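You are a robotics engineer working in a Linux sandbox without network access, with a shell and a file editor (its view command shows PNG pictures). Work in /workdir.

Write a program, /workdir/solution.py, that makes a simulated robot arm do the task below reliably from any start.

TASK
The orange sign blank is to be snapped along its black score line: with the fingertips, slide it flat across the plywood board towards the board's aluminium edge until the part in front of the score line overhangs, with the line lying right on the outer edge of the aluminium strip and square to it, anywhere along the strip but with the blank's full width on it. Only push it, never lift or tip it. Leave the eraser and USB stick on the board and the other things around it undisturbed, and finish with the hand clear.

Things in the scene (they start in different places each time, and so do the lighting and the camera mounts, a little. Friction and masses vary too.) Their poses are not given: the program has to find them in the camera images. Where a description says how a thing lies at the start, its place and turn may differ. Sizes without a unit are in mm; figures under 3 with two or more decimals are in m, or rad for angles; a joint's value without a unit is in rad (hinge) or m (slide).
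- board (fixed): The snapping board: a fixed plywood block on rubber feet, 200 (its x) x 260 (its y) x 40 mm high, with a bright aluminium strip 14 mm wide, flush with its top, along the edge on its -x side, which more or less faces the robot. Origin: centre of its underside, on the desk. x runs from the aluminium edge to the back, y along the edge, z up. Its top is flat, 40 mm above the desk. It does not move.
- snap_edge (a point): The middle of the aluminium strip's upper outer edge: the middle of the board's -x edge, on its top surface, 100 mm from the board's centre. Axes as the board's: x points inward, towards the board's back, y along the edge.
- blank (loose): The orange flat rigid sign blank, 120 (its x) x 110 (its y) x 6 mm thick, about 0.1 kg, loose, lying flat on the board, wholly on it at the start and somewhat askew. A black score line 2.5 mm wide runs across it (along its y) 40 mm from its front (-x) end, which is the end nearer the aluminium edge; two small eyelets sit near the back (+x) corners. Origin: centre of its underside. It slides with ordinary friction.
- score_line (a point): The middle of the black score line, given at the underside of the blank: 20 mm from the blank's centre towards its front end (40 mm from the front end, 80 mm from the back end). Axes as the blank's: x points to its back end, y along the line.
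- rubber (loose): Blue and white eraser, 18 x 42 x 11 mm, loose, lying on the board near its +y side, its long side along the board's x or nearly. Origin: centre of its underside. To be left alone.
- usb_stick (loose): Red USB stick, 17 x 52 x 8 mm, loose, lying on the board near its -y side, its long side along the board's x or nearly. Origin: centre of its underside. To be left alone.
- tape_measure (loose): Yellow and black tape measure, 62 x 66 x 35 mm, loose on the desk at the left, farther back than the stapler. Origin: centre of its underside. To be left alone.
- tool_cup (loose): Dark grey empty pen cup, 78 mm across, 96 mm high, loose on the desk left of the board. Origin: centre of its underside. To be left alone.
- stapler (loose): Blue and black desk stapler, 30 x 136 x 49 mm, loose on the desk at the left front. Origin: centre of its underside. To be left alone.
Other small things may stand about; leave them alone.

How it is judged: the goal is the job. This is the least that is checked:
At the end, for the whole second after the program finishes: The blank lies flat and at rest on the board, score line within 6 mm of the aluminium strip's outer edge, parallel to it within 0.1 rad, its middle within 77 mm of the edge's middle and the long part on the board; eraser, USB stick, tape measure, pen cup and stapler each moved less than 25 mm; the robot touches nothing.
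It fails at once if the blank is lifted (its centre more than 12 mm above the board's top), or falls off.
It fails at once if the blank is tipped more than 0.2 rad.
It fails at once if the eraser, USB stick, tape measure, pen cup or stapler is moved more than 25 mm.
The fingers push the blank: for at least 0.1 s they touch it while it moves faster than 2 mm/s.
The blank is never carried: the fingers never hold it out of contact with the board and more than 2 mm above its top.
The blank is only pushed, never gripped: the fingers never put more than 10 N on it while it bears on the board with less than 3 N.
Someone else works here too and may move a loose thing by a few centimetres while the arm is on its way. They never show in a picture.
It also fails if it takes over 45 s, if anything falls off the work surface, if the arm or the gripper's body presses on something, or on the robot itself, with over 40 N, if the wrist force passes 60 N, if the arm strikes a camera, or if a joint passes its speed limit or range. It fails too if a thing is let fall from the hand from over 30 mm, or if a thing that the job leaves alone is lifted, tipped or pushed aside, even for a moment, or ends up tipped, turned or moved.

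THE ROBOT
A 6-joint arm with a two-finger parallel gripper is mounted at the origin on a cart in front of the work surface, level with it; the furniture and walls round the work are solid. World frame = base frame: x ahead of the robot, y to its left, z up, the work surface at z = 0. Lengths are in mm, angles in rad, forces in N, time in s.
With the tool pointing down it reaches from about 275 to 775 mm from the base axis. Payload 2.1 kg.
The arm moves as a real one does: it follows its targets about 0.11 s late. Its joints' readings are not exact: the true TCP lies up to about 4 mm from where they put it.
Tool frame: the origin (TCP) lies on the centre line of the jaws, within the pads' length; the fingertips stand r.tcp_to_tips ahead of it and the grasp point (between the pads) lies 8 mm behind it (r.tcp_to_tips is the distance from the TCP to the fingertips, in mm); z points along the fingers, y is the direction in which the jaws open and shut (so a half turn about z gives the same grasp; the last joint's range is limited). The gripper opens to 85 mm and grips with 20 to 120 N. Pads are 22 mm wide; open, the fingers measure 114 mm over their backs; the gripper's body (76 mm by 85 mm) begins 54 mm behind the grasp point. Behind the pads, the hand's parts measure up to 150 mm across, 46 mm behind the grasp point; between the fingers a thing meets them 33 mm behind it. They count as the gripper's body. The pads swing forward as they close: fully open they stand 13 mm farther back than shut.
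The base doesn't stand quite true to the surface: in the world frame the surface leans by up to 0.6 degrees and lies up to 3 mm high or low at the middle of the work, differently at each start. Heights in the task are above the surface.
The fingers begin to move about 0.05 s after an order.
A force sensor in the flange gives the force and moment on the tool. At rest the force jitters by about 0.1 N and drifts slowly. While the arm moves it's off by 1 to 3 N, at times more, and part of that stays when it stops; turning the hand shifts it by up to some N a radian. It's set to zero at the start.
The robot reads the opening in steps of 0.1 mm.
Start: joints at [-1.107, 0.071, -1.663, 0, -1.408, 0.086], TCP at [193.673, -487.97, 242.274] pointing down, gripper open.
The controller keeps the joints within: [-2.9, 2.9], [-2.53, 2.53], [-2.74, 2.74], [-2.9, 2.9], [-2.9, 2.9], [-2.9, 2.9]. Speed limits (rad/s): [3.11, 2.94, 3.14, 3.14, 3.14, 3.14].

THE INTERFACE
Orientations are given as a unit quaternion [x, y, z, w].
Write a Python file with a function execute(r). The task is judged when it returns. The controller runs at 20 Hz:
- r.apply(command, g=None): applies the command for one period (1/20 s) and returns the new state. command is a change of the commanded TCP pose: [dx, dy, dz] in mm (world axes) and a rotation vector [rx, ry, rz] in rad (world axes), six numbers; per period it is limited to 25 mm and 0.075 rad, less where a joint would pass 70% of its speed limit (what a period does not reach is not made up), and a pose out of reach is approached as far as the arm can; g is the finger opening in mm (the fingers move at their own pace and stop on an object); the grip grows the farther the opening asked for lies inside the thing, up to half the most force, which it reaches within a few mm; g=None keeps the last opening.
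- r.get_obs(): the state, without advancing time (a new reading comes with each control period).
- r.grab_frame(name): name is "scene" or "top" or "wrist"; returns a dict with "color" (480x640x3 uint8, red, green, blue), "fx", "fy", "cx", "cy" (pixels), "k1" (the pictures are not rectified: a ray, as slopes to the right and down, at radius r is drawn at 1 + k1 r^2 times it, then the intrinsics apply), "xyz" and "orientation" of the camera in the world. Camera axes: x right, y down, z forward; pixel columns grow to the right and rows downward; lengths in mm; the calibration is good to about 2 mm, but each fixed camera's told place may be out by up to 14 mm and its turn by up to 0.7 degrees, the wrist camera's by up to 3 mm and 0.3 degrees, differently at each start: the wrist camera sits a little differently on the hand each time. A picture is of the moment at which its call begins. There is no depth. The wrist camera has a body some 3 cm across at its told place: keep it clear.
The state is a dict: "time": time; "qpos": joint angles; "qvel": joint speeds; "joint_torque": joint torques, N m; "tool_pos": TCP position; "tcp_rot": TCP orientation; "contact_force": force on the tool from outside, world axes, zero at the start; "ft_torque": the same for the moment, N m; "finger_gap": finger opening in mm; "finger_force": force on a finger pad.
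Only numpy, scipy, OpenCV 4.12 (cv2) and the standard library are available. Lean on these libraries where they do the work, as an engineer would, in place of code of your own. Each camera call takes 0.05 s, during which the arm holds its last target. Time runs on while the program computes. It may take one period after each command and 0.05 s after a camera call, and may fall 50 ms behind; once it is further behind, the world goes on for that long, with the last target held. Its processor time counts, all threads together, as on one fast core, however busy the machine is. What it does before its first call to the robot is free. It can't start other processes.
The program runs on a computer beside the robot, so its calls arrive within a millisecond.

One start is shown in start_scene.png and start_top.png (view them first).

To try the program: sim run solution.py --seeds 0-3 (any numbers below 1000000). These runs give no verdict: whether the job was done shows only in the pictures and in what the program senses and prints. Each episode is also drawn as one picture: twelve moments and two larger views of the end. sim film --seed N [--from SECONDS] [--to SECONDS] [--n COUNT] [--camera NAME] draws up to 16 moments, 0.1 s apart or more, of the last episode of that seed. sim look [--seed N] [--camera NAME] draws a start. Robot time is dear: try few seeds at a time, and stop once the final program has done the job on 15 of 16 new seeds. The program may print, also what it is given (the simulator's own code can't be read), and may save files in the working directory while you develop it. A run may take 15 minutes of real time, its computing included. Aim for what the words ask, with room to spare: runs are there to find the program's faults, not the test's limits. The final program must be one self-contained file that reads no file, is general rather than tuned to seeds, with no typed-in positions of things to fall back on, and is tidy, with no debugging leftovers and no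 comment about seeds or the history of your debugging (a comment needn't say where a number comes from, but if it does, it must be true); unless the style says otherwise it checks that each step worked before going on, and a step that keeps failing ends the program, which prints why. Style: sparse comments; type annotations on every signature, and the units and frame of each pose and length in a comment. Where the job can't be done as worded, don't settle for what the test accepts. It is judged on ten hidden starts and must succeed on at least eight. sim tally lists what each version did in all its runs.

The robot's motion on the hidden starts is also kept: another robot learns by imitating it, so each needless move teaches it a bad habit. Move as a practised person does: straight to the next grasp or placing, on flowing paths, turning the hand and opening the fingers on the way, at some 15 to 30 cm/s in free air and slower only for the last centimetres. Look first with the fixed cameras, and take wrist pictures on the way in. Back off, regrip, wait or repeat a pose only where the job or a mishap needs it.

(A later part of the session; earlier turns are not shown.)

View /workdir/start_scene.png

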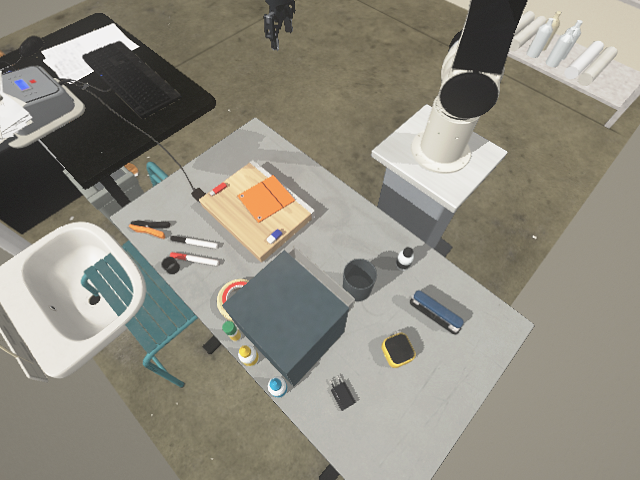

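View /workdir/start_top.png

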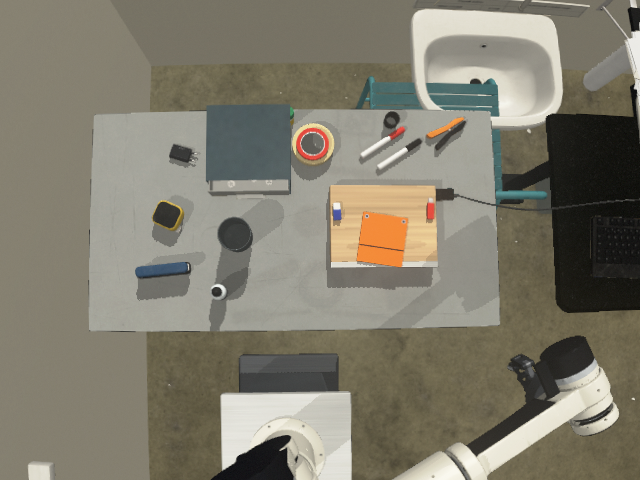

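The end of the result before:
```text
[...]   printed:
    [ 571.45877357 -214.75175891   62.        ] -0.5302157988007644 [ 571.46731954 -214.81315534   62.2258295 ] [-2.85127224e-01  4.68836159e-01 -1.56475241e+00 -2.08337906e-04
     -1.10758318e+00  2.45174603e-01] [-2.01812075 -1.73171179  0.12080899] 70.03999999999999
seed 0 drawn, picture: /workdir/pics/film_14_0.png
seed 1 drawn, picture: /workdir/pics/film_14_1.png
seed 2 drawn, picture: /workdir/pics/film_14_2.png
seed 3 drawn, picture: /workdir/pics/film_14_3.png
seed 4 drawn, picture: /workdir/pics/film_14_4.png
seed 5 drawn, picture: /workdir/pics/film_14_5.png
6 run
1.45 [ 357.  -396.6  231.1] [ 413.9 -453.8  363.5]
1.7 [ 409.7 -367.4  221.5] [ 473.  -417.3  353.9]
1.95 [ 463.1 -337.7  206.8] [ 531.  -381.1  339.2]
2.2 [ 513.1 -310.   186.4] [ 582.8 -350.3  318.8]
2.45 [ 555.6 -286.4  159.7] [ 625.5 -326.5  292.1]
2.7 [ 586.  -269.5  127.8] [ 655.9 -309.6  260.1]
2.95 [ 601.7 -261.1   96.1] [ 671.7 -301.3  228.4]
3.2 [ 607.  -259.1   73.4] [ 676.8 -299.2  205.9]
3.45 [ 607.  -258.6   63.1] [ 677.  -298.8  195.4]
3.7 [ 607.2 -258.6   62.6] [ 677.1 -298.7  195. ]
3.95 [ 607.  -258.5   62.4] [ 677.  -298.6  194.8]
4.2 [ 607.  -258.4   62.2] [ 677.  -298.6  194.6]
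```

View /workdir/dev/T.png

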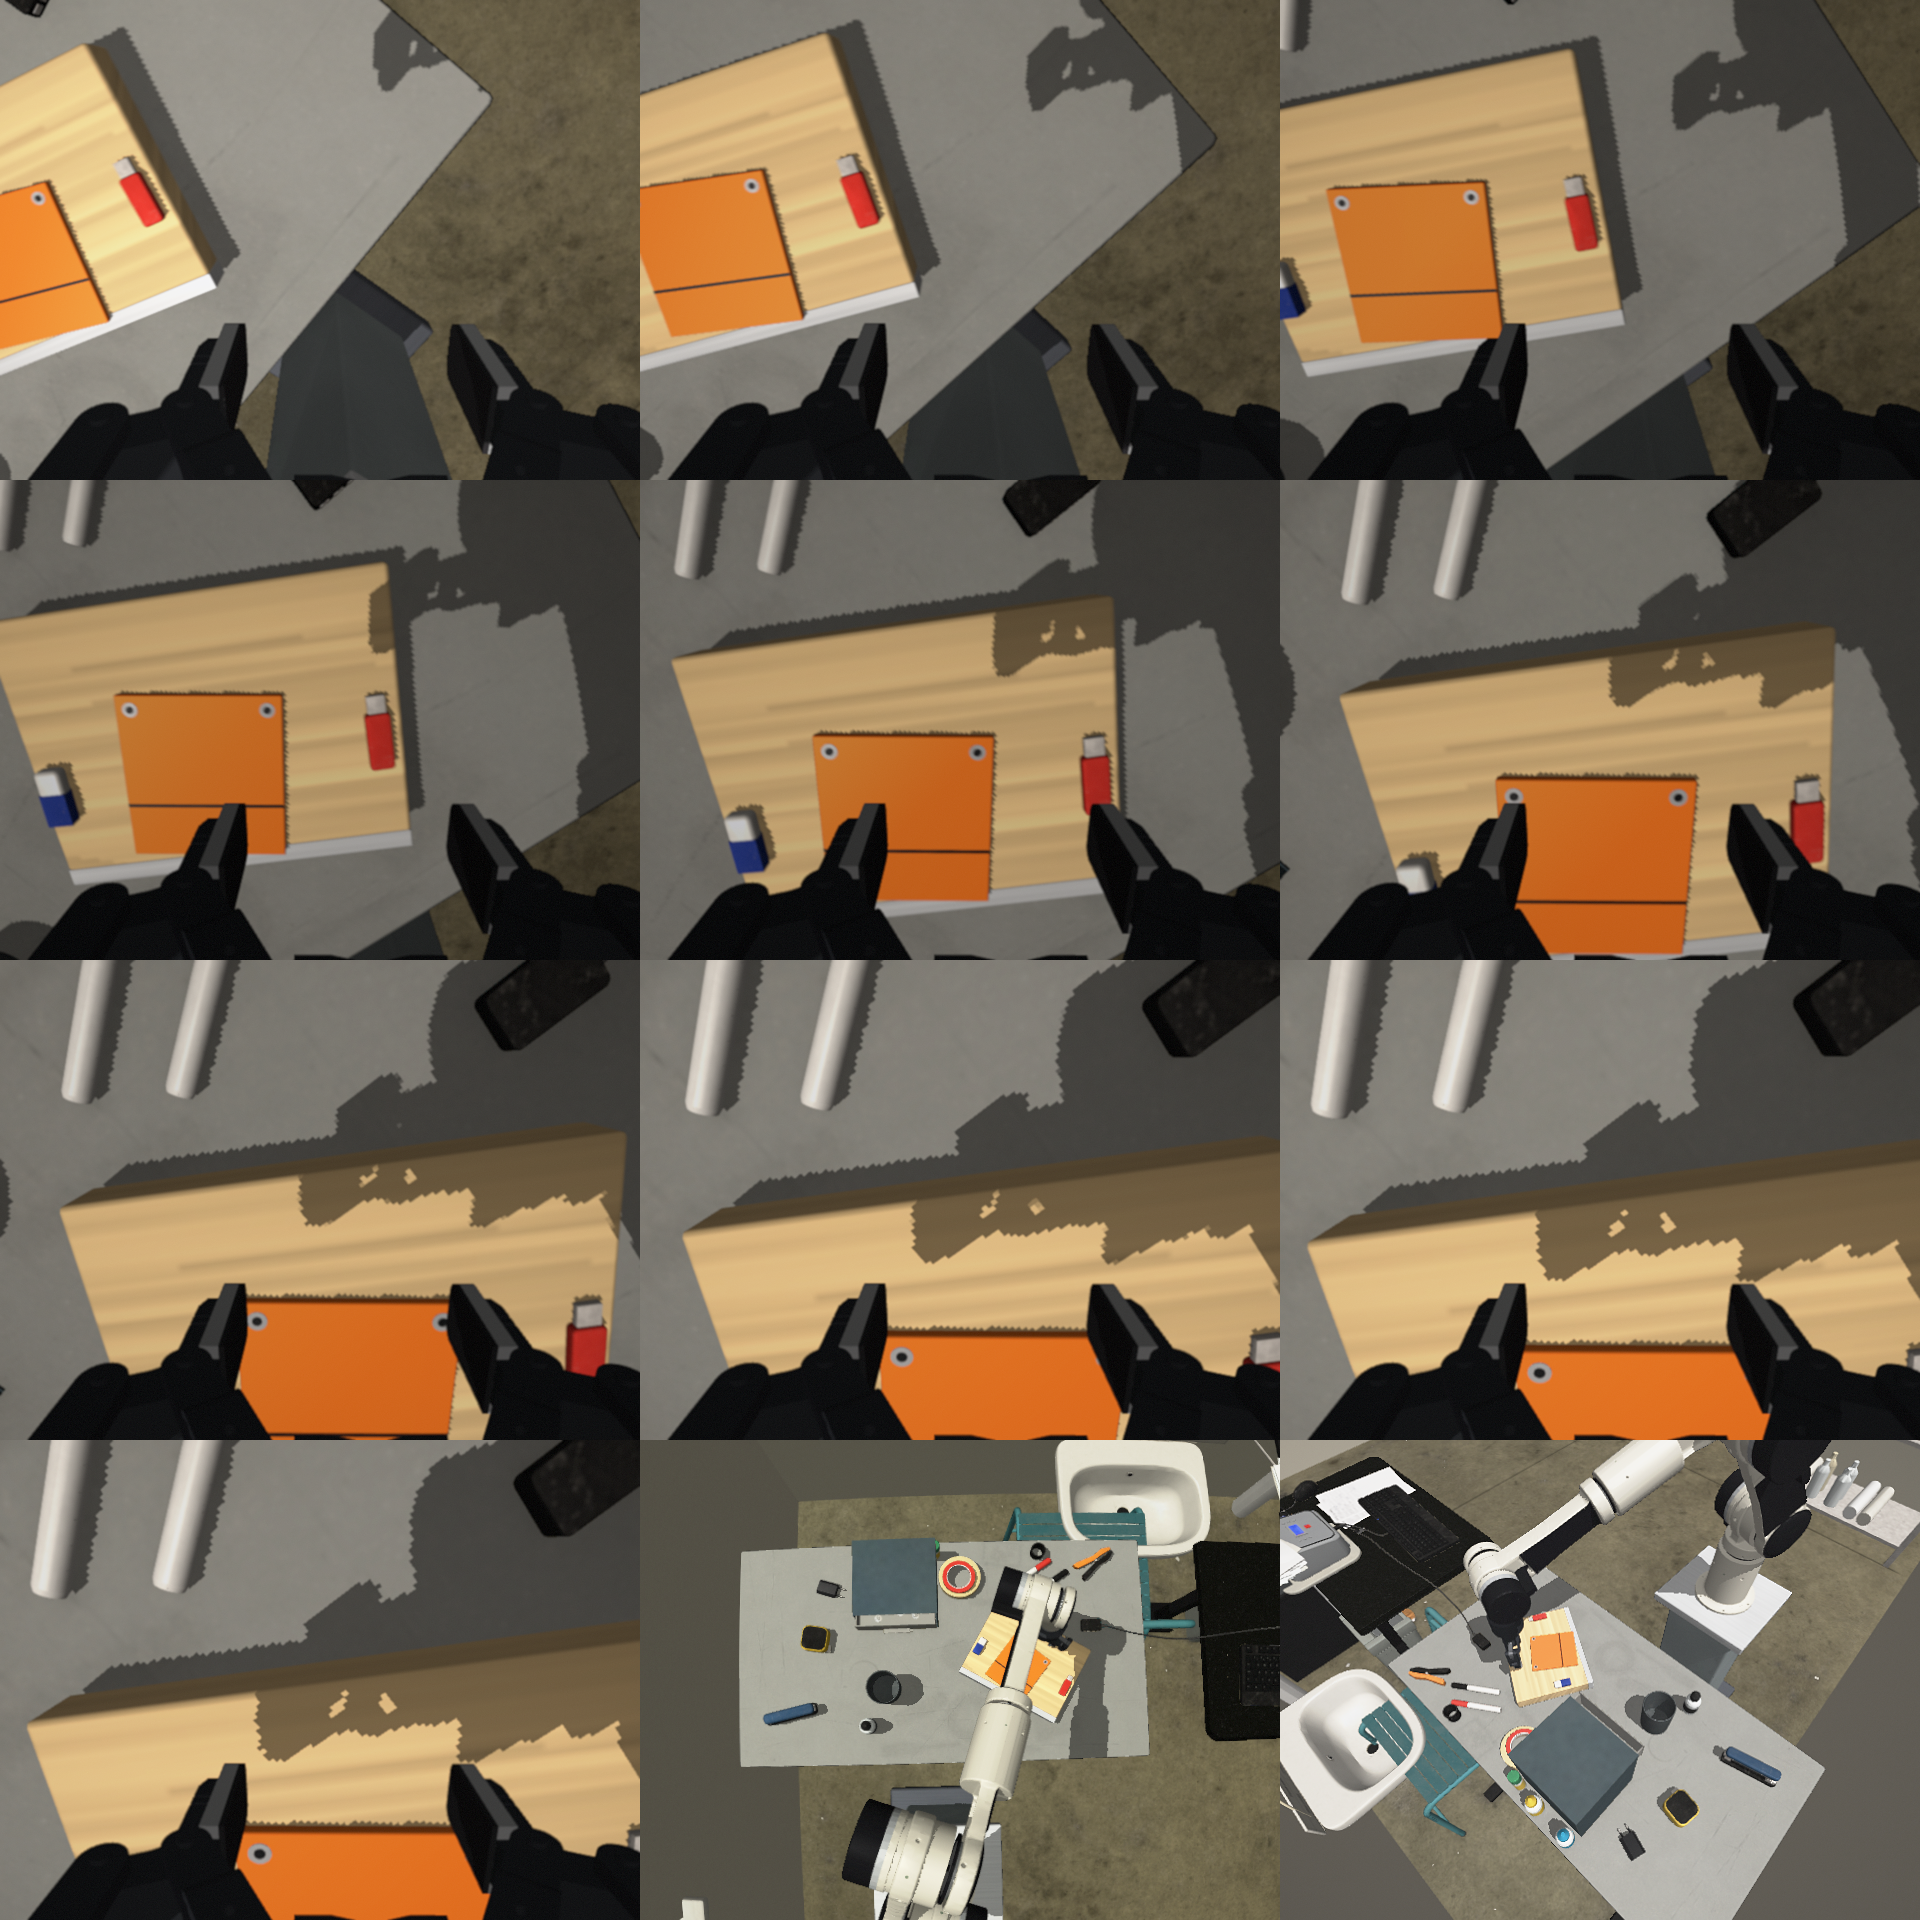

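```bash
cd /workdir; cat > dev/percep.py <<'E'
"""Slide the sign blank across the board until its score line lies on the aluminium edge.

Lengths are in mm, angles in rad, times in s, forces in N. Poses are in the world frame unless
a comment says otherwise. A flat pose is [x, y, yaw]: a thing's centre and the heading of its x axis.
"""
from __future__ import annotations

from dataclasses import dataclass
from typing import Any, Callable

import cv2
import numpy as np
from scipy.optimize import least_squares
from scipy.spatial.transform import Rotation

Array = np.ndarray

# Board frame, mm.
BOARD_HEIGHT = 40.0
EDGE_X = -100.0
BOARD_HALF_WIDTH = 130.0
WOOD_SIDES = np.array([100.0, 130.0, 86.0, 130.0])  # centre to the bare wood's +x, +y, -x, -y side
# Blank frame, mm.
BLANK_SIDES = np.array([60.0, 55.0, 60.0, 55.0])
BLANK_THICKNESS = 6.0
LINE_X = -20.0
NORMALS = np.array([[1.0, 0.0], [0.0, 1.0], [-1.0, 0.0], [0.0, -1.0]])
# Tool frame, mm.
OPENING = 70.0
PAD_HALF_WIDTH = 11.0
TIP_SETBACK = 8.0  # how far the tips stand back from their shut position at OPENING


class Failure(Exception):
    """A step did not work and cannot be put right."""


def turn(yaw: float) -> Array:
    return np.array([[np.cos(yaw), -np.sin(yaw)], [np.sin(yaw), np.cos(yaw)]])


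def wrap(angle: float) -> float:
    return (angle + np.pi) % (2 * np.pi) - np.pi


def from_frame(pose: Array, points: Array) -> Array:
    """Points [x, y] (mm) in the frame of a flat pose -> the frame that pose is given in."""
    return np.asarray(points) @ turn(pose[2]).T + pose[:2]


def into_frame(pose: Array, points: Array) -> Array:
    """The inverse of from_frame."""
    return (np.asarray(points) - pose[:2]) @ turn(pose[2])


class Picture:
    """A camera frame with its geometry and its warmth (R - B) / R, which shadows hardly change."""

    def __init__(self, frame: dict[str, Any]) -> None:
        self.origin = np.asarray(frame["xyz"], float)  # world, mm
        self.rotation = Rotation.from_quat(frame["orientation"]).as_matrix()
        self.matrix = np.array([[frame["fx"], 0, frame["cx"]], [0, frame["fy"], frame["cy"]], [0, 0, 1.0]])
        self.distortion = np.array([frame["k1"], 0.0, 0.0, 0.0])
        self.color = cv2.GaussianBlur(frame["color"].astype(np.float32), (3, 3), 0.6)
        red, _, blue = cv2.split(self.color)
        self.warmth = (red - blue) / np.maximum(red, 35.0)
        self.hand = np.zeros(red.shape, np.uint8)

    def pixels(self, points: Array, height: float | Array) -> Array:
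        """Pixels of world points [x, y] at a world height (mm)."""
        world = np.column_stack([points, np.broadcast_to(height, len(points))])
        seen = (world - self.origin) @ self.rotation
        return cv2.projectPoints(seen, np.zeros(3), np.zeros(3), self.matrix, self.distortion)[0][:, 0]

    def slopes(self, pixels: Array) -> Array:
        """World [x, y] travel of each pixel's ray per mm of descent."""
        flat = cv2.undistortPoints(np.asarray(pixels, float)[:, None], self.matrix, self.distortion)[:, 0]
        rays = np.column_stack([flat, np.ones(len(flat))]) @ self.rotation.T
        return rays[:, :2] / -rays[:, 2:]

    def points(self, pixels: Array, height: float) -> Array:
        """World [x, y] (mm) where the pixels' rays reach a world height (mm)."""
        return self.origin[:2] + self.slopes(pixels) * (self.origin[2] - height)

    def hide_hand(self, hand: Array) -> None:
        """Mask the fingers; hand is the fingertips' world pose [x, y, z, yaw] (mm, rad)."""
        inner, outer = OPENING / 2 - 6, OPENING / 2 + 24
        finger = np.array([[17, inner], [17, outer], [-5, outer + 22], [-12, 150], [-80, 150], [-80, 0],
                           [-48, 0], [-48, inner]])  # hand frame, mm, as seen against the tips' plane
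        for side in (1, -1):
            outline = self.pixels(from_frame(hand[[0, 1, 3]], finger * [1, side]), hand[2])
            cv2.fillPoly(self.hand, [outline.round().astype(np.int32)], 1)


def sample(image: Array, pixels: Array) -> Array:
    return cv2.remap(image, pixels[None].astype(np.float32), None, cv2.INTER_LINEAR,
                     borderMode=cv2.BORDER_REPLICATE)[0]


def rectangle(sides: Array, count: int = 12) -> Array:
    """A grid of points [x, y] (mm) over a rectangle, in its own frame."""
    x, y = np.meshgrid(np.linspace(-sides[2], sides[0], count), np.linspace(-sides[3], sides[1], count))
    return np.column_stack([x.ravel(), y.ravel()])


def region(picture: Picture, pose: Array, sides: Array, height: float) -> Array:
    """Mask of a level rectangle at a flat world pose and a world height (mm), without the hand."""
    outline = picture.pixels(from_frame(pose, rectangle(sides, 3)), height)
    mask = np.zeros_like(picture.hand)
    cv2.fillConvexPoly(mask, cv2.convexHull(outline.round().astype(np.int32)), 1)
    return (mask > 0) & (picture.hand == 0)


def thresholds(picture: Picture, area: Array) -> tuple[float, float]:
    """The warmths that part desk from wood and wood from blank in an area of the picture."""
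    values = picture.warmth[::4, ::4][area[::4, ::4]]
    levels = np.array([0.08, 0.38, 0.8])
    for _ in range(3):
        kind = np.digitize(values, (levels[1:] + levels[:-1]) / 2)
        for k in range(3):
            if np.count_nonzero(kind == k) > 40:
                levels[k] = np.median(values[kind == k])
    return (levels[0] + levels[1]) / 2, (levels[1] + levels[2]) / 2


def blobs(mask: Array) -> list[Array]:
    """Outer contours (pixels), largest first."""
    found = cv2.findContours(mask.astype(np.uint8), cv2.RETR_EXTERNAL, cv2.CHAIN_APPROX_NONE)[0]
    return [c[:, 0] for c in sorted(found, key=cv2.contourArea, reverse=True)]


def orange(picture: Picture, level: float) -> Array:
    """Mask of the blank's colour, closed over the score line; green tells it from red things."""
    mask = (picture.warmth > level) & (picture.color[..., 1] > 1.35 * picture.color[..., 2])
    return cv2.morphologyEx(mask.astype(np.uint8), cv2.MORPH_CLOSE, np.ones((7, 7), np.uint8)) > 0


@dataclass
class Outline:
    """Rays that graze the sides of a rectangle."""

    origins: Array  # world, mm
    slopes: Array
    sides: Array  # index into NORMALS

    def __getitem__(self, keep: Array) -> Outline:
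        return Outline(self.origins[keep], self.slopes[keep], self.sides[keep])

    def __add__(self, other: Outline) -> Outline:
        return Outline(np.vstack([self.origins, other.origins]), np.vstack([self.slopes, other.slopes]),
                       np.concatenate([self.sides, other.sides]))

    def outward(self, pose: Array, height: float | Array) -> Array:
        """How far (mm) each ray passes from a flat world pose along its side's normal, at a world height."""
        points = self.origins[:, :2] + self.slopes * (self.origins[:, 2] - height)[:, None]
        return (into_frame(pose, points) * NORMALS[self.sides]).sum(axis=1)

    def facing(self, yaw: float) -> Array:
        """Which rays come from outside, and so show the side face as well as the top."""
        return (self.slopes @ turn(yaw) * NORMALS[self.sides]).sum(axis=1) < 0


def trace(picture: Picture, contour: Array, level: float, yaw: float, ceiling: float = np.inf) -> Outline:
    """Sub-pixel outline along a contour of the warmth; parts warmer inside than ceiling are left out."""
    rows, columns = picture.hand.shape
    along = np.roll(contour, -5, axis=0) - np.roll(contour, 5, axis=0)
    length = np.linalg.norm(along, axis=1)
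    keep = (length > 9) & (picture.hand[contour[:, 1], contour[:, 0]] == 0) & (np.arange(len(contour)) % 3 == 0)
    keep &= (contour > 5).all(axis=1) & (contour < [columns - 6, rows - 6]).all(axis=1)
    if not keep.any():
        return Outline(np.empty((0, 3)), np.empty((0, 2)), np.empty(0, int))
    pixels, out = contour[keep].astype(float), along[keep, ::-1] * [-1, 1] / length[keep, None]
    deep, inside, outside = (sample(picture.warmth, pixels + step * out) for step in (-3.0, -0.5, 1.5))
    pixels += out * (2 * np.clip((inside - level) / np.maximum(inside - outside, 1e-3), 0, 1) - 0.5)[:, None]
    slopes = picture.slopes(pixels)
    tangent = (picture.slopes(pixels + out[:, ::-1] * [1, -1]) - slopes) @ turn(yaw)
    match = (tangent[:, ::-1] * [1, -1]) @ NORMALS.T / np.linalg.norm(tangent, axis=1)[:, None]
    outline = Outline(np.tile(picture.origin, (len(pixels), 1)), slopes, match.argmax(axis=1))
    return outline[(match.max(axis=1) > 0.85) & (deep < ceiling)]


def fit(misfit: Callable[[Array], Array], guess: Array, spread: Array) -> tuple[Array, Array]:
    """Robust fit that keeps to the guess in what the data leave open; also says which data agree."""
    best = guess
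    for scale in (4.0, 0.7):
        best = least_squares(lambda p: np.append(misfit(p), (p - guess) / spread), best, x_scale=spread,
                             loss="soft_l1" if scale > 1 else "cauchy", f_scale=scale, max_nfev=15, ftol=1e-4).x
    return best, np.abs(misfit(best)) < 2.0
E
cat > dev/t1.py <<'E'
import pickle,sys,time
sys.path.insert(0,'/workdir/dev')
from percep import *
def first(p):
    for level in (.6,):
        for c in blobs(orange(p,level))[:8]:
            if len(c)<20: continue
            (x,y),size,a=cv2.minAreaRect(p.points(c,46).astype(np.float32))
            if abs(min(size)-110)<12 and abs(max(size)-120)<12:
                def dark(yaw):
                    return min(np.median(sample(p.color[...,0],p.pixels(from_frame(np.array([x,y,yaw]),np.c_[np.full(15,LINE_X+d),np.linspace(-40,40,15)]),46))) for d in np.arange(-5,6))
                return np.array([x,y,wrap(min(np.radians(a)+np.arange(4)*np.pi/2,key=dark))])
def blankfit(p,hi,guess,top,area):
    o=trace(p,blobs(orange(p,hi)&area)[0],hi,guess[2])
    h=top+BLANK_THICKNESS*~o.facing(guess[2])
    b,ok=fit(lambda q:o.outward(q,h)-BLANK_SIDES[o.sides],guess,np.array([50,50,.5]))
    res=o.outward(b,h)-BLANK_SIDES[o.sides]
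    return b,[(int((ok&(o.sides==k)).sum()),round(float(np.median(res[ok&(o.sides==k)])),1)) for k in range(4) if (ok&(o.sides==k)).any()],round(ok.mean(),2)
def boardol(p,lo,hi,guess,area):
    m=cv2.morphologyEx(((p.warmth>lo)&area).astype(np.uint8),cv2.MORPH_OPEN,np.ones((5,5),np.uint8))
    o=trace(p,blobs(m)[0],lo,guess[2],hi)
    return o[~o.facing(guess[2])|(o.sides==2)]
np.set_printoptions(precision=3,suppress=True,linewidth=200)
for n in range(6):
    d=pickle.load(open(f'/workdir/dev/app{n}.pkl','rb'))
    p=Picture(d['top']);bl=first(p)
    area=region(p,bl,np.full(4,230.),40);lo,hi=thresholds(p,area)
    bl,s,q=blankfit(p,hi,bl,40,area)
    o=boardol(p,lo,hi,bl,area)
    bo,ok=fit(lambda q:o.outward(q,40.)-WOOD_SIDES[o.sides],bl,np.array([50,50,.5]))
    print(n,'top',bl,bo,into_frame(bo,bl[:2]),round(bl[2]-bo[2],3),s,q,ok.mean(),lo,hi)
    bo=np.r_[bo,40]
    for ob,f in d['frames'][:10]:
        t=time.process_time()
        p=Picture(f);m=Rotation.from_quat(ob['tcp_rot']).as_matrix()
        p.hide_hand(np.r_[ob['tool_pos']-[0,0,3],np.arctan2(m[1,0],m[0,0])])
        area=region(p,bo,WOOD_SIDES+45,bo[3]);lo,hi=thresholds(p,area)
        o=boardol(p,lo,hi,bo,area)
        b2,ok=fit(lambda q:o.outward(q[:3],q[3])-WOOD_SIDES[o.sides],bo,np.array([50,50,.5,3]))
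        if ob['time']<2.5: bo=b2
        try: bl,s,q=blankfit(p,hi,bl,bo[3],area)
        except Exception as e: s=q=None
        print('  ',round(ob['time'],2),b2,np.bincount(o.sides[ok],minlength=4),round(ok.mean(),2),bl,into_frame(bo,bl[:2]),s,q,round(time.process_time()-t,3))
        if n==1 and abs(ob['time']-2.45)<.01: cv2.imwrite('dev/T.png',(p.color*(1-.5*p.hand[...,None])+p.hand[...,None]*[0,80,0])[...,::-1])
E
python3 dev/t1.py
```

View /workdir/dev/T.png

```text
0 top [ 467.458 -154.843    0.131] [ 496.247 -146.684    0.158] [-29.716  -3.514] -0.027 [(13, -0.4), (13, -0.4), (6, -1.6), (14, -0.2)] 0.88 0.963855421686747 0.2619541585445404 0.6032310873270035
   1.45 [ 500.299 -146.077    0.151   40.015] [ 0  0 33  0] 1.0 [ 474.568 -169.533    0.118] [-28.96  -19.328] [(6, -1.8), (33, 0.0), (43, -0.0)] 0.93 0.014
   1.7 [ 499.053 -146.267    0.152   40.024] [ 0  0 55  0] 1.0 [ 471.416 -170.219    0.119] [-30.937 -19.504] [(41, -0.3), (29, -1.7), (36, -1.8), (55, -0.2)] 0.88 0.013
   1.95 [ 499.878 -163.37     0.151   37.208] [ 0 26 63 63] 0.89 [ 471.185 -170.503    0.119] [-29.441  -2.724] [(54, -0.2), (57, -0.4), (48, -0.3), (59, -0.2)] 1.0 0.016
   2.2 [ 498.759 -163.984    0.15    36.856] [14 69 65 89] 0.89 [ 470.455 -171.077    0.12 ] [-29.047  -2.787] [(59, -0.1), (54, 0.0), (22, -0.0), (58, 0.1)] 0.88 0.015
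   2.45 [ 499.973 -163.413    0.153   36.428] [157  68   0  80] 0.78 [ 469.501 -171.466    0.124] [-31.342  -3.324] [(62, 0.2), (30, 0.3), (38, 0.3), (58, 0.2)] 0.82 0.017
   2.7 [ 591.636 -152.268    0.091   37.174] [ 0 48 51 35] 0.67 [ 468.259 -167.666    0.106] [-31.992   0.62 ] [(67, 0.3), (48, 0.5), (47, -0.2)] 0.69 0.019
   2.95 [ 623.019 -150.122    0.089   39.31 ] [ 0 49 59 24] 0.8 [ 465.866 -146.132    0.108] [-31.081  22.268] [(53, 0.0), (44, -0.0)] 0.52 0.021
   3.2 [ 632.913 -141.357    0.088   27.584] [ 0 46 59  0] 0.61 [ 464.33  -136.131    0.116] [-31.079  32.386] [(53, 0.0), (32, -0.0)] 0.51 0.022
   3.45 [ 631.114 -131.951    0.088   14.605] [ 0 44 59  0] 0.55 [ 463.792 -132.595    0.118] [-31.074  35.962] [(52, 0.0), (28, -0.0)] 0.52 0.02
   3.7 [ 631.506 -131.896    0.088   14.599] [ 0 44 59  0] 0.56 [ 463.741 -132.371    0.118] [-31.089  36.191] [(52, 0.0), (27, -0.0)] 0.52 0.021
1 top [ 542.14  -206.397   -0.668] [ 557.666 -227.179   -0.531] [-23.913  10.057] -0.137 [(11, -0.1), (12, 0.3), (11, -0.3), (12, 0.4)] 1.0 0.7738095238095238 0.22185995057225227 0.5932691693305969
   1.45 [ 546.241 -220.874   -0.534   32.613] [28  0 44  0] 0.99 [ 529.277 -205.218   -0.678] [-22.572   4.839] [(14, 0.0), (34, -0.1), (45, -0.0)] 1.0 0.014
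   1.7 [ 546.17  -220.832   -0.535   34.138] [61  0 43  0] 0.85 [ 527.918 -206.287   -0.675] [-23.118   3.207] [(38, -0.2), (21, -1.0), (38, -0.2), (44, -0.2)] 0.99 0.017
   1.95 [ 530.827 -247.114   -0.537   35.697] [95 15 51  0] 0.81 [ 526.453 -207.701   -0.68 ] [-23.92   31.628] [(51, -0.1), (48, -0.3), (15, -0.5), (34, -1.1)] 0.91 0.016
   2.2 [ 542.56  -227.585   -0.537   34.85 ] [126  25  38  87] 0.86 [ 526.194 -206.796   -0.68 ] [-24.701   9.482] [(54, -0.0), (37, -0.2), (3, -1.0), (51, -0.2)] 0.72 0.019
   2.45 [ 557.374 -218.037   -0.755   21.551] [ 0  9  8 28] 0.25 [ 521.154 -204.146   -0.68 ] [-35.904 -14.689] [(58, 0.0), (52, 0.0)] 0.52 0.018
   2.7 [ 640.967 -293.949   -0.674   28.401] [ 0 16 59 18] 0.44 [ 517.434 -205.442   -0.68 ] [-37.726 -18.181] [(48, -0.0), (46, -1.3)] 0.51 0.022
   2.95 [ 660.125 -309.085   -0.674   34.105] [ 0 19 59 19] 0.49 [ 510.504 -210.597   -0.679] [-39.244 -26.684] [(52, -0.0), (34, -0.0)] 0.51 0.021
   3.2 [ 672.972 -289.784   -0.675    0.829] [ 0 17 59  0] 0.46 [ 510.626 -207.619   -0.685] [-41.195 -24.43 ] [(51, -0.0), (21, -0.1)] 0.5 0.019
   3.45 [ 679.597 -272.83    -0.675  -20.556] [ 0 18 58  0] 0.42 [ 509.199 -207.959   -0.681] [-42.002 -25.656] [(50, -0.0), (18, 0.1)] 0.51 0.021
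   3.7 [ 679.976 -272.836   -0.675  -20.534] [ 0 18 59  0] 0.43 [ 509.104 -207.989   -0.684] [-42.051 -25.743] [(50, -0.0), (18, 0.3)] 0.51 0.02
2 top [ 535.802 -196.464   -0.645] [ 558.315 -204.287   -0.545] [-23.306  -4.985] -0.1 [(11, -0.5), (13, -0.3), (12, -1.3), (13, -0.4)] 1.0 0.8488372093023255 0.17115823552012444 0.5044460594654083
   1.45 [ 568.966 -210.419   -0.548   36.033] [13  0 29  0] 0.95 [ 548.211 -199.805   -0.654] [-23.245  -1.752] [(2, -0.2), (25, -0.2), (47, 0.0)] 0.94 0.015
   1.7 [ 568.203 -209.956   -0.546   37.104] [47  0 48  0] 1.0 [ 547.033 -200.498   -0.652] [-23.005  -2.902] [(30, -0.4), (43, -0.1), (50, -0.0)] 1.0 0.012
   1.95 [ 568.008 -209.839   -0.542   37.15 ] [83  0 42  0] 0.86 [ 545.051 -202.057   -0.649] [-23.68  -5.18] [(53, -0.2), (51, -0.3), (31, -0.4), (44, -1.5)] 0.96 0.013
   2.2 [ 567.849 -210.381   -0.542   36.927] [115  15  20  91] 0.8 [ 544.686 -201.565   -0.645] [-24.392  -4.391] [(56, -0.0), (54, -0.2), (1, -0.5), (34, -0.5)] 0.83 0.015
   2.45 [ 568.383 -209.802   -0.541   39.81 ] [107   0  30  67] 0.68 [ 545.073 -201.983   -0.646] [-24.008  -5.304] [(60, -0.1), (26, -1.2), (18, -1.5), (56, -0.1)] 0.72 0.016
   2.7 [ 647.747 -256.819   -0.535   39.407] [ 0  0 11 57] 0.3 [ 545.439 -201.571   -0.647] [-23.907  -4.762] [(68, -0.2), (8, -1.0), (36, -1.3), (60, -0.1)] 0.71 0.02
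   2.95 [ 670.67  -279.622   -0.643   37.364] [ 0 21 59 26] 0.48 [ 528.801 -223.086   -0.647] [-27.086 -31.774] [(54, -0.0), (47, 0.0)] 0.5 0.02
   3.2 [ 667.803 -290.076   -0.608   21.826] [ 0 14 40 37] 0.5 [ 530.186 -221.071   -0.654] [-26.937 -29.333] [(53, -0.0), (37, -0.1)] 0.52 0.019
   3.45 [ 672.26  -302.684   -0.583   37.445] [ 0 11 39  0] 0.33 [ 531.383 -219.572   -0.652] [-26.683 -27.432] [(53, -0.0)] 0.32 0.021
   3.7 [ 672.739 -322.231   -0.582   59.797] [ 0 11 39  0] 0.34 [ 529.646 -221.915   -0.65 ] [-26.965 -30.335] [(52, 0.0), (33, -0.0)] 0.51 0.02
[ WARN:0@0.634] global loadsave.cpp:1063 imwrite_ Unsupported depth image for selected encoder is fallbacked to CV_8U.
Traceback (most recent call last):
  File "/workdir/dev/t1.py", line 25, in <module>
    d=pickle.load(open(f'/workdir/dev/app{n}.pkl','rb'))
                  ~~~~^^^^^^^^^^^^^^^^^^^^^^^^^^^^^^^^^
FileNotFoundError: [Errno 2] No such file or directory: '/workdir/dev/app3.pkl'
```

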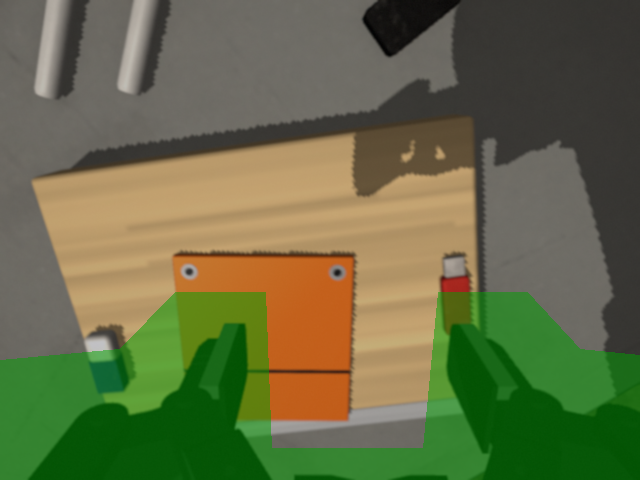

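```bash
cd /workdir; python3 - <<'E'
s=open('dev/percep.py').read()
s=s.replace('''    return (mask > 0) & (picture.hand == 0)''','''    return mask > 0''').replace(", without the hand.",".")
s=s.replace("values = picture.warmth[::4, ::4][area[::4, ::4]]","values = picture.warmth[::4, ::4][(area & (picture.hand == 0))[::4, ::4]]")
s=s.replace("OPENING / 2 - 6, OPENING / 2 + 24","OPENING / 2 - 5, OPENING / 2 + 20").replace("[[17, inner], [17, outer]","[[15, inner], [15, outer]")
open('dev/percep.py','w').write(s)
s=open('dev/t1.py').read()
s=s.replace("range(6)","range(3)").replace("if ob['time']<2.5: bo=b2","if 1.8<ob['time']<2.5: bo=b2\n        elif ob['time']<1.8: bo[:3]=b2[:3]")
open('dev/t1.py','w').write(s)
E
python3 dev/t1.py
python3 - <<'E'
import pickle,numpy as np
np.set_printoptions(precision=2,suppress=True,linewidth=200)
d=pickle.load(open('/workdir/dev/app0.pkl','rb'))
for o,q in d['log'][::2]: print(round(o['time'],2),o['tool_pos'],q-o['tool_pos'],o['contact_force'],o['finger_gap'])
E
```

```text
0 top [ 467.458 -154.843    0.131] [ 496.247 -146.684    0.158] [-29.716  -3.514] -0.027 [(13, -0.4), (13, -0.4), (6, -1.6), (14, -0.2)] 0.88 0.963855421686747 0.2619541585445404 0.6032310873270035
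   1.45 [ 500.299 -146.077    0.151   40.015] [ 0  0 33  0] 1.0 [ 474.569 -169.526    0.118] [-28.959 -19.321] [(6, -1.8), (33, 0.0), (43, -0.0)] 0.93 0.014
   1.7 [ 499.052 -146.267    0.152   40.008] [ 0  0 55  0] 1.0 [ 471.424 -170.212    0.119] [-30.927 -19.498] [(41, -0.3), (33, -1.7), (37, -1.8), (55, -0.2)] 0.91 0.013
   1.95 [ 499.878 -163.37     0.151   37.209] [ 0 26 63 63] 0.89 [ 471.185 -170.504    0.119] [-29.441  -2.724] [(54, -0.2), (57, -0.4), (48, -0.3), (59, -0.2)] 1.0 0.016
   2.2 [ 498.744 -163.987    0.15    36.857] [14 69 66 89] 0.89 [ 470.418 -171.076    0.12 ] [-29.067  -2.776] [(58, -0.0), (57, 0.0), (26, -0.0), (58, 0.1)] 1.0 0.012
   2.45 [ 500.004 -163.779    0.152   36.648] [157  69   0  83] 0.88 [ 469.569 -171.421    0.123] [-31.241  -2.95 ] [(61, 0.2), (33, 0.3), (41, 0.2), (58, 0.2)] 1.0 0.014
   2.7 [ 609.982 -146.462    0.161   36.648] [ 0 49  9 79] 0.88 [ 468.76  -171.238    0.119] [-32.013  -2.647] [(68, 0.3), (12, 0.3), (52, 0.5), (14, 0.2)] 1.0 0.015
   2.95 [ 608.09  -147.96     0.143   37.787] [ 0 53 10 25] 0.99 [ 468.749 -171.239    0.118] [-32.024  -2.646] [(58, 0.0)] 1.0 0.014
   3.2 [ 499.816 -162.446    0.14    36.675] [ 0 50  0  0] 1.0 [ 468.634 -171.253    0.122] [-32.139  -2.643] [(57, -0.0)] 1.0 0.01
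   3.45 [ 499.795 -162.287    0.14    36.686] [ 0 48  0  0] 1.0 [ 468.574 -171.26     0.122] [-32.2    -2.641] [(57, 0.0)] 1.0 0.011
   3.7 [ 499.795 -162.289    0.14    36.679] [ 0 47  0  0] 1.0 [ 468.551 -171.263    0.122] [-32.224  -2.64 ] [(57, 0.0)] 1.0 0.011
1 top [ 542.14  -206.397   -0.668] [ 557.666 -227.179   -0.531] [-23.913  10.057] -0.137 [(11, -0.1), (12, 0.3), (11, -0.3), (12, 0.4)] 1.0 0.7738095238095238 0.22185995057225227 0.5932691693305969
   1.45 [ 546.241 -220.874   -0.534   32.613] [28  0 44  0] 0.99 [ 528.317 -210.485   -0.681] [-20.717  -0.183] [(34, -0.4), (45, -0.0)] 0.85 0.015
   1.7 [ 546.177 -220.836   -0.536   34.331] [61  0 50  0] 1.0 [ 528.497 -209.917   -0.678] [-20.777   0.368] [(41, -0.4), (48, -0.1)] 0.59 0.015
   1.95 [ 530.757 -247.187   -0.536   35.85 ] [95 15 48  0] 0.93 [ 526.459 -207.783   -0.681] [-23.822  31.68 ] [(51, -0.1), (48, -0.3), (19, -0.5), (38, -1.1)] 1.0 0.015
   2.2 [ 542.555 -227.557   -0.538   35.146] [127  26  39  87] 0.92 [ 526.214 -206.897   -0.68 ] [-24.615   9.38 ] [(54, -0.0), (42, -0.3), (5, -1.1), (51, -0.2)] 1.0 0.017
   2.45 [ 540.338 -226.095   -0.535   34.281] [ 0 50 26 60] 0.9 [ 525.642 -206.263   -0.678] [-22.755   9.565] [(58, -0.1), (16, -0.1), (25, -0.7), (52, -0.0)] 1.0 0.013
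   2.7 [ 540.523 -225.781   -0.534   34.012] [ 0 45  0 60] 1.0 [ 524.945 -205.68    -0.679] [-23.652   9.71 ] [(65, 0.0), (49, 0.0)] 1.0 0.012
   2.95 [ 540.506 -225.812   -0.535   34.463] [ 0 34  0 60] 1.0 [ 515.582 -216.247   -0.681] [-26.317  -4.154] [(57, 0.0), (5, -0.2)] 0.94 0.013
   3.2 [ 541.063 -224.891   -0.543   34.291] [ 0 27  0  0] 1.0 [ 515.206 -215.942   -0.681] [-26.796  -4.084] [(56, 0.0)] 1.0 0.01
   3.45 [ 541.337 -224.444   -0.545   34.299] [ 0 24  0  0] 1.0 [ 514.921 -215.711   -0.681] [-27.158  -4.031] [(56, -0.0)] 1.0 0.01
   3.7 [ 541.304 -224.495   -0.544   34.29 ] [ 0 23  0  0] 1.0 [ 514.946 -215.731   -0.681] [-27.127  -4.035] [(55, -0.0)] 1.0 0.01
2 top [ 535.802 -196.464   -0.645] [ 558.315 -204.287   -0.545] [-23.306  -4.985] -0.1 [(11, -0.5), (13, -0.3), (12, -1.3), (13, -0.4)] 1.0 0.8488372093023255 0.17115823552012444 0.5044460594654083
   1.45 [ 568.966 -210.419   -0.548   36.033] [13  0 29  0] 0.95 [ 547.566 -202.737   -0.654] [-22.269  -4.591] [(2, -1.7), (25, -0.2), (47, 0.0)] 0.94 0.014
   1.7 [ 568.208 -209.959   -0.546   37.14 ] [47  0 48  0] 1.0 [ 546.933 -202.224   -0.656] [-22.2    -4.431] [(30, -1.2), (43, -0.3), (50, 0.0)] 1.0 0.011
   1.95 [ 568.037 -209.856   -0.545   37.913] [83  0 46  0] 1.0 [ 544.851 -202.584   -0.651] [-23.595  -5.809] [(53, -0.3), (51, -0.3), (36, -0.6), (44, -1.8)] 0.98 0.012
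   2.2 [ 567.737 -210.149   -0.54    38.862] [115  14  33  91] 0.97 [ 544.515 -202.403   -0.649] [-23.898  -5.307] [(55, -0.0), (54, -0.5), (5, -1.2), (53, -1.1)] 1.0 0.013
   2.45 [ 567.971 -210.468   -0.541   37.142] [142  25   4  71] 0.81 [ 544.463 -201.564   -0.645] [-24.737  -4.471] [(60, -0.1), (33, -0.1), (20, -0.2), (56, -0.0)] 1.0 0.014
   2.7 [ 562.997 -208.023   -0.537   35.98 ] [ 0 35 12 61] 0.77 [ 544.26  -201.223   -0.648] [-25.087  -4.282] [(68, -0.0), (12, 0.3), (38, -0.0), (60, 0.1)] 1.0 0.014
   2.95 [ 690.765 -284.146   -0.537   36.94 ] [ 0 21 12 72] 0.81 [ 543.942 -200.982   -0.65 ] [-25.483  -4.239] [(76, 0.0)] 1.0 0.016
   3.2 [ 680.271 -290.003   -0.532   21.902] [ 0 15 13 51] 0.99 [ 552.862 -188.925   -0.651] [-24.044  10.689] [(58, 0.0), (1, -0.0)] 1.0 0.017
   3.45 [ 678.767 -302.118   -0.544   37.138] [ 0 12 11  0] 1.0 [ 552.771 -188.856   -0.65 ] [-24.158  10.701] [(58, -0.0)] 1.0 0.013
   3.7 [ 678.255 -302.13    -0.547   37.13 ] [ 0 12 10  0] 1.0 [ 552.792 -188.872   -0.652] [-24.132  10.698] [(57, 0.0)] 1.0 0.013
0.1 [ 193.67 -487.94  242.07] [ 0.22  0.21 -0.  ] [ 0.17 -0.03  0.04] 85.38699999999999
0.2 [ 194.25 -487.62  242.19] [ 2.89  3.04 -0.13] [-0.21 -0.31  0.02] 73.23299999999999
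0.3 [ 197.14 -484.82  242.2 ] [ 4.31  4.4  -0.16] [-0.3   0.07  0.18] 70.03999999999999
0.4 [ 201.7  -480.21  242.2 ] [ 5.74  5.56 -0.23] [-0.07 -0.31  0.76] 70.03999999999999
0.5 [ 207.93 -474.25  242.23] [ 7.12  6.95 -0.41] [-0.35  0.7   0.65] 70.03999999999999
0.6 [ 215.71 -466.78  242.12] [ 8.5   8.32 -0.55] [-0.08  0.22 -0.12] 70.03999999999999
0.7 [ 224.99 -457.82  241.86] [ 9.86  9.63 -0.7 ] [ 0.2  -0.15 -1.25] 70.03999999999999
0.8 [ 235.73 -447.48  241.44] [11.14 10.89 -0.9 ] [-0.16 -0.5   0.17] 70.03999999999999
0.9 [ 247.81 -435.82  240.84] [12.36 12.07 -1.18] [0.33 0.85 0.12] 70.03999999999999
1.0 [ 261.14 -422.95  240.  ] [13.49 13.16 -1.53] [0.64 0.11 1.33] 70.03999999999999
1.1 [ 275.63 -408.98  238.84] [14.49 14.14 -1.96] [-0.43  1.16 -0.18] 70.03999999999999
1.2 [ 291.15 -394.01  237.31] [15.36 14.99 -2.44] [ 1.39  1.65 -0.6 ] 70.03999999999999
1.3 [ 307.55 -378.16  235.33] [16.09 15.68 -2.98] [1.09 2.28 2.1 ] 70.03999999999999
1.4 [ 324.7  -361.61  232.84] [16.66 16.23 -3.56] [ 3.15  3.56 -0.55] 70.03999999999999
1.55 [ 352.1  -335.05  228.49] [16.56 16.03 -5.02] [2.52 5.43 0.27] 70.03999999999999
1.65 [ 369.12 -318.96  225.03] [17.98 17.73 -6.32] [ 1.38  6.63 -0.26] 70.03999999999999
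1.8 [ 397.4  -290.25  216.22] [17.24 15.6  -6.11] [1.75 7.63 1.38] 70.03999999999999
1.9 [ 414.48 -274.14  210.86] [18.16 16.86 -7.56] [2.8  7.02 1.76] 70.03999999999999
2.05 [ 442.38 -246.72  199.6 ] [16.2  14.47 -8.24] [2.46 8.06 0.19] 70.03999999999999
2.15 [ 458.33 -231.67  192.13] [16.51 15.13 -9.94] [ 2.52  9.22 -0.22] 70.03999999999999
2.3 [ 483.19 -207.1   177.02] [ 13.93  12.06 -10.48] [3.65 8.72 0.12] 70.03999999999999
2.4 [ 496.79 -194.57  167.23] [ 13.4   12.15 -12.35] [2.63 6.73 1.8 ] 70.03999999999999
2.55 [ 516.22 -175.2   148.17] [ 10.27   8.51 -12.3 ] [ 2.42  8.66 -0.87] 70.03999999999999
2.65 [ 526.1  -166.44  136.42] [  8.73   7.8  -13.81] [2.81 8.03 1.41] 70.03999999999999
2.8 [ 537.79 -154.51  115.2 ] [  5.63   4.15 -12.11] [2.08 7.9  0.72] 70.03999999999999
2.9 [ 543.08 -150.35  103.55] [  3.69   3.23 -12.3 ] [1.83 8.19 0.3 ] 70.03999999999999
3.05 [ 547.87 -146.13   85.69] [ 1.35  1.38 -9.06] [ 2.23  7.05 -0.81] 70.03999999999999
3.15 [ 549.6  -145.17   77.51] [ 0.19  0.98 -7.99] [2.78 7.99 0.67] 70.03999999999999
3.3 [ 549.74 -144.37   66.98] [ 0.25  0.36 -3.77] [ 1.93  7.81 -0.31] 70.03999999999999
3.4 [ 549.99 -144.3    63.85] [ 0.01  0.3  -1.85] [2.34 7.56 0.49] 70.03999999999999
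3.55 [ 550.09 -144.2    62.56] [-0.09  0.2  -0.56] [2.62 8.17 0.23] 70.03999999999999
3.65 [ 550.18 -144.16   62.57] [-0.18  0.16 -0.57] [2.44 8.   0.05] 70.03999999999999
3.8 [ 550.2  -144.11   62.57] [-0.19  0.11 -0.57] [2.6  8.07 0.07] 70.03999999999999
3.9 [ 550.13 -144.09   62.48] [-0.13  0.09 -0.48] [2.19 8.12 0.21] 70.03999999999999
4.05 [ 550.03 -144.06   62.28] [-0.03  0.06 -0.28] [2.24 8.14 0.14] 70.03999999999999
4.15 [ 550.02 -144.05   62.24] [-0.02  0.05 -0.24] [2.47 8.03 0.13] 70.03999999999999
[ WARN:0@0.505] global loadsave.cpp:1063 imwrite_ Unsupported depth image for selected encoder is fallbacked to CV_8U.
```

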